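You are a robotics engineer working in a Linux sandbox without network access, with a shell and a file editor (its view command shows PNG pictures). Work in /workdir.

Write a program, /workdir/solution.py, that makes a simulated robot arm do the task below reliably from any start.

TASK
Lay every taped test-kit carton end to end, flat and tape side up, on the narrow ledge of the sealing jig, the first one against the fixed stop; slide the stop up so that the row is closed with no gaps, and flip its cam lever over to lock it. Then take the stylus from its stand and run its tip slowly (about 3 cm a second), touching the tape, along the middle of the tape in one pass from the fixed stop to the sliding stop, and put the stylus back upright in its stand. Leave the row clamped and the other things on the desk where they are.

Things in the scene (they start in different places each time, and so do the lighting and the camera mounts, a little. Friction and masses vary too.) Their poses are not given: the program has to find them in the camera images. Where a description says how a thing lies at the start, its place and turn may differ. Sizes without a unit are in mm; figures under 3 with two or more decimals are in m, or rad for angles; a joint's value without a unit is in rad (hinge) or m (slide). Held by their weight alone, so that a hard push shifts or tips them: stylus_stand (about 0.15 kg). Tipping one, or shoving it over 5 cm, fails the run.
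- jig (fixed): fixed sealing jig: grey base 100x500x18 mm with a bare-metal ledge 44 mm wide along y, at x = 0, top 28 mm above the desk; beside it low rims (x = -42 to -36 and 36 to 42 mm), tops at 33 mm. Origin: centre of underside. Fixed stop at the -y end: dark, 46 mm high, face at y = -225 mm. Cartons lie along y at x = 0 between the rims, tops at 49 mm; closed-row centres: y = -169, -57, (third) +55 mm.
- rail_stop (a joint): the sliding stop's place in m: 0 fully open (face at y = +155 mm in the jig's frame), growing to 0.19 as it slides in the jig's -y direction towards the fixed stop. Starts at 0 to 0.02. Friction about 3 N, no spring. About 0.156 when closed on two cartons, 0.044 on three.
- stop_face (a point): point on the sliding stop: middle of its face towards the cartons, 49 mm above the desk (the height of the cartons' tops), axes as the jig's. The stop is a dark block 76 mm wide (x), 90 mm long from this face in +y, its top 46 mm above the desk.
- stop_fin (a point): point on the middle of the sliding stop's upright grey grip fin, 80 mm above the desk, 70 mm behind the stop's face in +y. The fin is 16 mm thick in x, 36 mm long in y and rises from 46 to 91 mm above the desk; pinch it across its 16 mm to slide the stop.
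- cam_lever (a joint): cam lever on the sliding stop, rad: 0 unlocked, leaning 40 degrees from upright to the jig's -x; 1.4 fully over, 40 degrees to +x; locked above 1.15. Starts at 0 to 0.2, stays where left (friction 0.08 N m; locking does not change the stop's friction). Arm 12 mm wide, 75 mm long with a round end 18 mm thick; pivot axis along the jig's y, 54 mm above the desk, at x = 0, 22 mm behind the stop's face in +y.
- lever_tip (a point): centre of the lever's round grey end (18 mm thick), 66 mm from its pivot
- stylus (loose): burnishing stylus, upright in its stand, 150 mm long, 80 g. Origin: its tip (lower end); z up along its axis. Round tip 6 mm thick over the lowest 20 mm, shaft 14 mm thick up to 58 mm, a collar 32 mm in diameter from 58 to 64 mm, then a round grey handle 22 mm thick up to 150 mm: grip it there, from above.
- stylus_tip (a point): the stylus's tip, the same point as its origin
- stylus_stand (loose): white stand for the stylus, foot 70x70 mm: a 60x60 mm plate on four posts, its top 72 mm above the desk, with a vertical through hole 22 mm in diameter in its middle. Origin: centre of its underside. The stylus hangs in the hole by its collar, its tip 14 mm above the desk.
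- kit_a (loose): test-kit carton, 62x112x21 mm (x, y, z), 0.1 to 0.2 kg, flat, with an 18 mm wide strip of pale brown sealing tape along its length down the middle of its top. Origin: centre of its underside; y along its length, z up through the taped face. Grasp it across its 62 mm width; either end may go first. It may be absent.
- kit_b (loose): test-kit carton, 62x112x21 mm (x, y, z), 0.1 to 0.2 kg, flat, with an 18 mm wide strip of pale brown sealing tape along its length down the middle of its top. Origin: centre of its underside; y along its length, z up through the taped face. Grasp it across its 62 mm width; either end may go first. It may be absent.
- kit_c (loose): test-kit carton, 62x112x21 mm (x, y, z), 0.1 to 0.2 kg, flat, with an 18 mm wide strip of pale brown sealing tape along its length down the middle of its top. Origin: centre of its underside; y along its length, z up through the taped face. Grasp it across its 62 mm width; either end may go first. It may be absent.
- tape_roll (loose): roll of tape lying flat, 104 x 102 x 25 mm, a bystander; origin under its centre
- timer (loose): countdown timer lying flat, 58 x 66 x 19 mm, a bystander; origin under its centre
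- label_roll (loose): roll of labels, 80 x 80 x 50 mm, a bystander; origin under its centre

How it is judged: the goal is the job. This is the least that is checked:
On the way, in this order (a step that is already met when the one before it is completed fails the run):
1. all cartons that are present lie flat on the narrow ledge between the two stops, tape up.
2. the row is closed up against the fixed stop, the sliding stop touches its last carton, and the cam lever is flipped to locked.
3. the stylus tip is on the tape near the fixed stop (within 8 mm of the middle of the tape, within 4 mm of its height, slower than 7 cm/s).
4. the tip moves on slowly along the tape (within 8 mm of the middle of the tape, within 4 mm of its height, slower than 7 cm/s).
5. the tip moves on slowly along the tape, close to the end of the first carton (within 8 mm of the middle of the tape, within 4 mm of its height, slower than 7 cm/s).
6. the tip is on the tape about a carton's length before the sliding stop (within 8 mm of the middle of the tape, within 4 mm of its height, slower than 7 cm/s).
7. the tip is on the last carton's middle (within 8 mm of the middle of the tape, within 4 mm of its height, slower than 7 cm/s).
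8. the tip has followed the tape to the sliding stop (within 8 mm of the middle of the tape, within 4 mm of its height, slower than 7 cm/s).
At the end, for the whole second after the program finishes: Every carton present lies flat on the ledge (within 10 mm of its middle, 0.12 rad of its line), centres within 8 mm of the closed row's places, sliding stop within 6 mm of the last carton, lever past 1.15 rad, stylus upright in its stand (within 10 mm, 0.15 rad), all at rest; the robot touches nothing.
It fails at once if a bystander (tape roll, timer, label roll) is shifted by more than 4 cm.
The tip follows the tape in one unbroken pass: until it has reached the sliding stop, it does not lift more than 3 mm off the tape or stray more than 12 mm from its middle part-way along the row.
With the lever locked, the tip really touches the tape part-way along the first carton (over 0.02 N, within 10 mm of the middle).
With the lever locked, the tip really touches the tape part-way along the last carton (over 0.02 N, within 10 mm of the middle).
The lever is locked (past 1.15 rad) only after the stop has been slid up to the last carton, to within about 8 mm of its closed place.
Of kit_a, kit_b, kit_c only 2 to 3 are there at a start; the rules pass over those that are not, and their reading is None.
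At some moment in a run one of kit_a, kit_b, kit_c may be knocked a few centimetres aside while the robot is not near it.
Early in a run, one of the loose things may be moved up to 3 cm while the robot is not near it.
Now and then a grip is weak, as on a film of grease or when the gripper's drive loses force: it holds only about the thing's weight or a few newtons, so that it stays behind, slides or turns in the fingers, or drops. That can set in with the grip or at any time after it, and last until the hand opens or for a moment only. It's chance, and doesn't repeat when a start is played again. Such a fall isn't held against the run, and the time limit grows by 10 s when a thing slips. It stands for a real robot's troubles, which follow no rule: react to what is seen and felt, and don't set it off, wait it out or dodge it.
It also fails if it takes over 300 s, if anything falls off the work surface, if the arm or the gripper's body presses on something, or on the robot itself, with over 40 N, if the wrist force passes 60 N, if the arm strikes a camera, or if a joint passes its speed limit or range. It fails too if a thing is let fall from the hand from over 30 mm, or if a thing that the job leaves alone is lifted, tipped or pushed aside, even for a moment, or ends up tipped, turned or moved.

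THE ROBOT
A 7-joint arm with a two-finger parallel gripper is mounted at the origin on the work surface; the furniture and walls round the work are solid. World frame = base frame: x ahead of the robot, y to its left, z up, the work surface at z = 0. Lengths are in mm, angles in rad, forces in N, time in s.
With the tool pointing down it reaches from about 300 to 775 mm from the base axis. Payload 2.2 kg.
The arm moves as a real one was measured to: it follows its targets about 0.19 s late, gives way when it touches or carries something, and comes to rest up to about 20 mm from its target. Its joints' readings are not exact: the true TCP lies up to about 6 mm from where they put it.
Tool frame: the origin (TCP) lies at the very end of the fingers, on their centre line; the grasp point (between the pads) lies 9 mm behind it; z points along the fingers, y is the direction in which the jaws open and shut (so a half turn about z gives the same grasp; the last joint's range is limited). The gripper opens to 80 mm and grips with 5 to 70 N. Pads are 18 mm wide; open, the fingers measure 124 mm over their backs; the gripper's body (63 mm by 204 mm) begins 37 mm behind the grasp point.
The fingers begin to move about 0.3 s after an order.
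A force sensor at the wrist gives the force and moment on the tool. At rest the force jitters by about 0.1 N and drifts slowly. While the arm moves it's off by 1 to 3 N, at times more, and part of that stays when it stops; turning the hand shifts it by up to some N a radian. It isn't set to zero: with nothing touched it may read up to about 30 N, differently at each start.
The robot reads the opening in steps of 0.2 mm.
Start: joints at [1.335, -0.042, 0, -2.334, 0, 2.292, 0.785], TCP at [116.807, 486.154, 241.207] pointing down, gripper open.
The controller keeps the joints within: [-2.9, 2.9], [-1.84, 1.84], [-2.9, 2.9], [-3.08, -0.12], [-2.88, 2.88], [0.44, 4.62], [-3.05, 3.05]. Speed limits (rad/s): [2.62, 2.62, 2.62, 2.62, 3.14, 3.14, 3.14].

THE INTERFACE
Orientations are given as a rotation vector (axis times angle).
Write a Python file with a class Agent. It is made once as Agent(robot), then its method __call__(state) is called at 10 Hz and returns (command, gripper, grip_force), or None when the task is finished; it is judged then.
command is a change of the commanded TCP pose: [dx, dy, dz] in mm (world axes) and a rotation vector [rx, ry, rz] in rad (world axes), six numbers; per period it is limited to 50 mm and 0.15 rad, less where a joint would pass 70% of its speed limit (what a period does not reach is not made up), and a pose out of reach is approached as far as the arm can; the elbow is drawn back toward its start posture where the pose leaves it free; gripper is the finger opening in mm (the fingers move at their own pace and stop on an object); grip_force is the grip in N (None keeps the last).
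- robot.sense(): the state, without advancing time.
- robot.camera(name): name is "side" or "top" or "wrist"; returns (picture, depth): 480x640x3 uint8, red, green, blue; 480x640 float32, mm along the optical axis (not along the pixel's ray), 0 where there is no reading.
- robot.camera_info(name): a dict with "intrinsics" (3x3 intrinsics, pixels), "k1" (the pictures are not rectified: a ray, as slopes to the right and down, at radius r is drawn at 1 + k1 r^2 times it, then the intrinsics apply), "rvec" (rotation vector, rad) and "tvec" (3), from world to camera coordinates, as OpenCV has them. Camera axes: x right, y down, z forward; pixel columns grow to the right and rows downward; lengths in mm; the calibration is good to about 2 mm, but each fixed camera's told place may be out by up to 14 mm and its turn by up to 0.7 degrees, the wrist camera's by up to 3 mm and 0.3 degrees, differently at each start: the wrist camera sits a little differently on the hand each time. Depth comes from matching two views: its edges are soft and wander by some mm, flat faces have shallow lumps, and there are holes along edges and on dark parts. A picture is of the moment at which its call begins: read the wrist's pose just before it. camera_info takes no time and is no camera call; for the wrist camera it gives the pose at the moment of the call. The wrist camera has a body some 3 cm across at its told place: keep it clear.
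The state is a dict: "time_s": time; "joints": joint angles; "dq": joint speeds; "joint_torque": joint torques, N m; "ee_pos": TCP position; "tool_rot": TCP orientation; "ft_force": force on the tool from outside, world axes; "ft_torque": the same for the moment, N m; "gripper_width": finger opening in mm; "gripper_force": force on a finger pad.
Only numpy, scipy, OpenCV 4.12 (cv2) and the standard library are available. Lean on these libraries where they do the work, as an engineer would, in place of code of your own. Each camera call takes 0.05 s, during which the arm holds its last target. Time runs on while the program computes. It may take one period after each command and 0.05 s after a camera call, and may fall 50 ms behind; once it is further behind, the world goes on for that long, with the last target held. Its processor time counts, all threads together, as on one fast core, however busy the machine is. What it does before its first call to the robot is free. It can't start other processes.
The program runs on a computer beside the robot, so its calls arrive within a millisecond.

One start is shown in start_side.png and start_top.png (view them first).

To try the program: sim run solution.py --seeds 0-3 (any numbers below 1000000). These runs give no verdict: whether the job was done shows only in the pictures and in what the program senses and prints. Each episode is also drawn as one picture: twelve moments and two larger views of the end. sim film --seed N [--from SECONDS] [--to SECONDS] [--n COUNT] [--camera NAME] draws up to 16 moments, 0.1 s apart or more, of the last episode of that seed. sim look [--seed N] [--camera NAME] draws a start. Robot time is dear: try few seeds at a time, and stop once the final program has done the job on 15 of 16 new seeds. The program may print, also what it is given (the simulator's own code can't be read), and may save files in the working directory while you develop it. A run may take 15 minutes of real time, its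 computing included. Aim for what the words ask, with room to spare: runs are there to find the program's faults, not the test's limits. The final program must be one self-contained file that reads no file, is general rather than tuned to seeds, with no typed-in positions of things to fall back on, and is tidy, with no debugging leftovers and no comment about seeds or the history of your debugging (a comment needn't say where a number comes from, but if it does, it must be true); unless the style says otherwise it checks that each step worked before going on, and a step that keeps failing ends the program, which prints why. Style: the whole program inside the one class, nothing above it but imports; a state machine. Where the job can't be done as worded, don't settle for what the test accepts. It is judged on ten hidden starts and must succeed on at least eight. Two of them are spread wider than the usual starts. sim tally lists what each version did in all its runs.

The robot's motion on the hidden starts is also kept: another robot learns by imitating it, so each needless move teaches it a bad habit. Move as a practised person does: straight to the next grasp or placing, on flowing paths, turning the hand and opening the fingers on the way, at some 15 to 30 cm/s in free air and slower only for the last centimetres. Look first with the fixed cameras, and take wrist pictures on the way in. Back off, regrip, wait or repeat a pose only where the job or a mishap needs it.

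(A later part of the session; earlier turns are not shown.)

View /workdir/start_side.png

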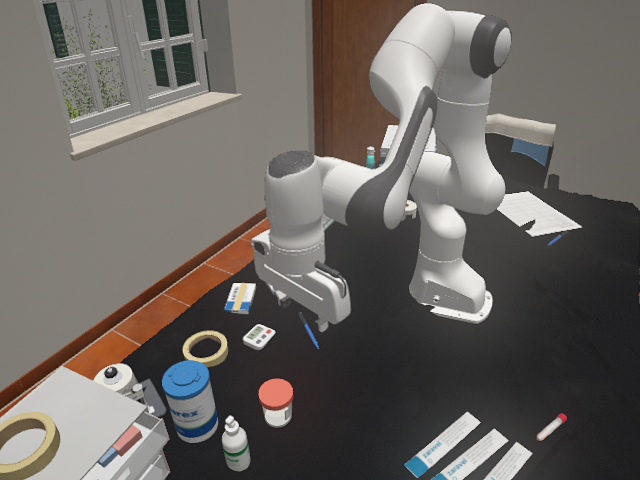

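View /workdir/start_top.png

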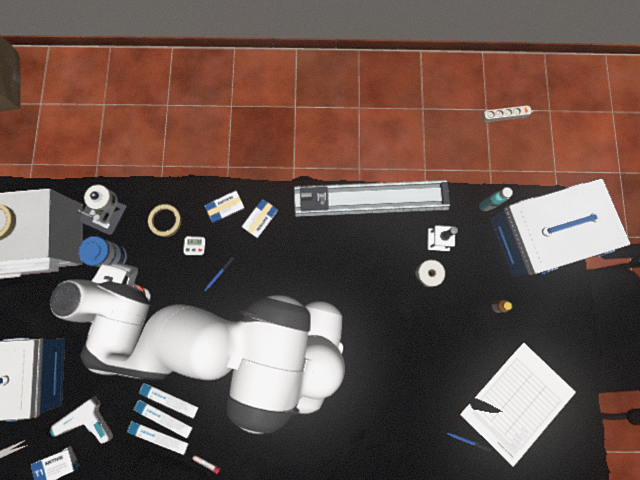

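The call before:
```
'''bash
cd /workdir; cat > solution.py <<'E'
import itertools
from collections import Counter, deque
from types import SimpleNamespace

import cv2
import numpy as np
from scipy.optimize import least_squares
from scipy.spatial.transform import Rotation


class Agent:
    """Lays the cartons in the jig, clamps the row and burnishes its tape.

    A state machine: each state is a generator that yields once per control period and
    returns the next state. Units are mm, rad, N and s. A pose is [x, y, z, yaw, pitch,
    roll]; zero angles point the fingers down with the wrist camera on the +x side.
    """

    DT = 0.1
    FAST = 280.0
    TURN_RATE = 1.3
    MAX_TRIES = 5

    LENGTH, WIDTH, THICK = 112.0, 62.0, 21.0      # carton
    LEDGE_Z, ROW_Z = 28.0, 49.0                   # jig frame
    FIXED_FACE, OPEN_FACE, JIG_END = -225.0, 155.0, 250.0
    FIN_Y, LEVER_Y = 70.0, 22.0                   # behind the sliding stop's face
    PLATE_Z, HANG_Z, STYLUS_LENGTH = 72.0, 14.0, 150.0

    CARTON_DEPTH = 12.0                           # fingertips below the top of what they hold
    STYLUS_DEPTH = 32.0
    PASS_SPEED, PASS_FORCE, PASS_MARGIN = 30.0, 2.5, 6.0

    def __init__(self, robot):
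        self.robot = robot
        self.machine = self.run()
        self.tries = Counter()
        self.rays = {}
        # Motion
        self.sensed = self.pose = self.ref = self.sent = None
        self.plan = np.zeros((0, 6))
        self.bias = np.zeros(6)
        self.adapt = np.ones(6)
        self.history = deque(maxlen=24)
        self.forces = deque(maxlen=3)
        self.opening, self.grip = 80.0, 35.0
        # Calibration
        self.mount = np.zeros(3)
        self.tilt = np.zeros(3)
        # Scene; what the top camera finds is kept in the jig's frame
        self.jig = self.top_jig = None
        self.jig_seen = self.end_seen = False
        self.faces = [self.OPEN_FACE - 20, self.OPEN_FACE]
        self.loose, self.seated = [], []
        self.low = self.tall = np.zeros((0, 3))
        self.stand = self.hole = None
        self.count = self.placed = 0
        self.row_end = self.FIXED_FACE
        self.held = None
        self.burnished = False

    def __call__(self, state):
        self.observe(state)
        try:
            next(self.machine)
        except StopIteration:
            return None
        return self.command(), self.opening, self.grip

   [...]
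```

```text
(array([ 1.7  , -1.493,  0.   ,  0.   , -0.   ,  0.008]), 80.0, 35.0) 0.17612481117248535
[ 468.035 -140.599    0.       0.072] [namespace(centre=array([ -2.544, 562.525,  21.   ]), yaw=np.float64(0.1331157684992785)), namespace(centre=array([-76.804, 418.005,  21.   ]), yaw=np.float64(2.3562633994855506))] [-188.523 -193.58 ] [ 0.404  1.86  -0.028] 375 10266 1370.4259786945067 [-0.009 -0.003  0.   ] [361.462 270.825  54.      2.428  -0.     -0.   ]
[[125.209 478.323 238.279   1.373   0.006   0.   ]
 [138.806 466.381 238.279   1.434   0.005   0.   ]
 [157.503 449.96  236.883   1.517   0.005   0.   ]
 [177.899 432.047 231.299   1.608   0.004   0.   ]
 [198.295 414.133 220.13    1.699   0.004   0.   ]
 [218.691 396.219 204.774   1.79    0.003   0.   ]
 [239.087 378.306 188.021   1.882   0.003   0.   ]
 [259.483 360.392 171.268   1.973   0.002   0.   ]
 [279.879 342.479 154.516   2.064   0.002   0.   ]
 [300.275 324.565 137.763   2.155   0.001   0.   ]
 [320.67  306.652 121.01    2.246   0.001   0.   ]
 [339.367 290.231 104.258   2.329   0.001   0.   ]
 [352.964 278.289  87.505   2.39    0.      0.   ]
 [359.763 272.317  72.149   2.42    0.      0.   ]
 [361.462 270.825  60.98    2.428  -0.     -0.   ]
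 [361.462 270.825  55.396   2.428  -0.     -0.   ]
 [361.462 270.825  54.      2.428  -0.     -0.   ]]
(array([ 1.986, -0.935, -1.396,  0.   , -0.   ,  0.001]), 80.0, 35.0) 0.15942645072937012
[ 477.527 -189.202    0.      -0.068] [namespace(centre=array([-67.758, 346.771,  21.   ]), yaw=np.float64(3.0199024370558214)), namespace(centre=array([-65.548, 503.368,  21.   ]), yaw=np.float64(1.6065571790110749)), namespace(centre=array([-185.067,  562.709,   21.   ]), yaw=np.float64(1.4654766946396964))] [-130.495 -225.336] [ 1.943 -0.488 -0.969] 365 10499 1397.21711747565 [-0.004  0.002  0.   ] [331.12  384.781  54.      1.397   0.     -0.   ]
[[126.613 481.136 231.314   1.338   0.005  -0.   ]
 [142.497 473.652 220.144   1.343   0.005  -0.   ]
 [164.337 463.362 204.786   1.349   0.004  -0.   ]
 [188.163 452.136 188.032   1.356   0.004  -0.   ]
 [211.99  440.91  171.278   1.363   0.003  -0.   ]
 [235.816 429.684 154.524   1.37    0.003  -0.   ]
 [259.642 418.459 137.77    1.377   0.002  -0.   ]
 [283.468 407.233 121.016   1.384   0.001  -0.   ]
 [305.309 396.942 104.262   1.39    0.001  -0.   ]
 [321.193 389.459  87.508   1.395   0.     -0.   ]
 [329.135 385.717  72.15    1.397   0.     -0.   ]
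 [331.12  384.781  60.981   1.397   0.     -0.   ]
 [331.12  384.781  55.396   1.397   0.     -0.   ]
 [331.12  384.781  54.      1.397   0.     -0.   ]]
```

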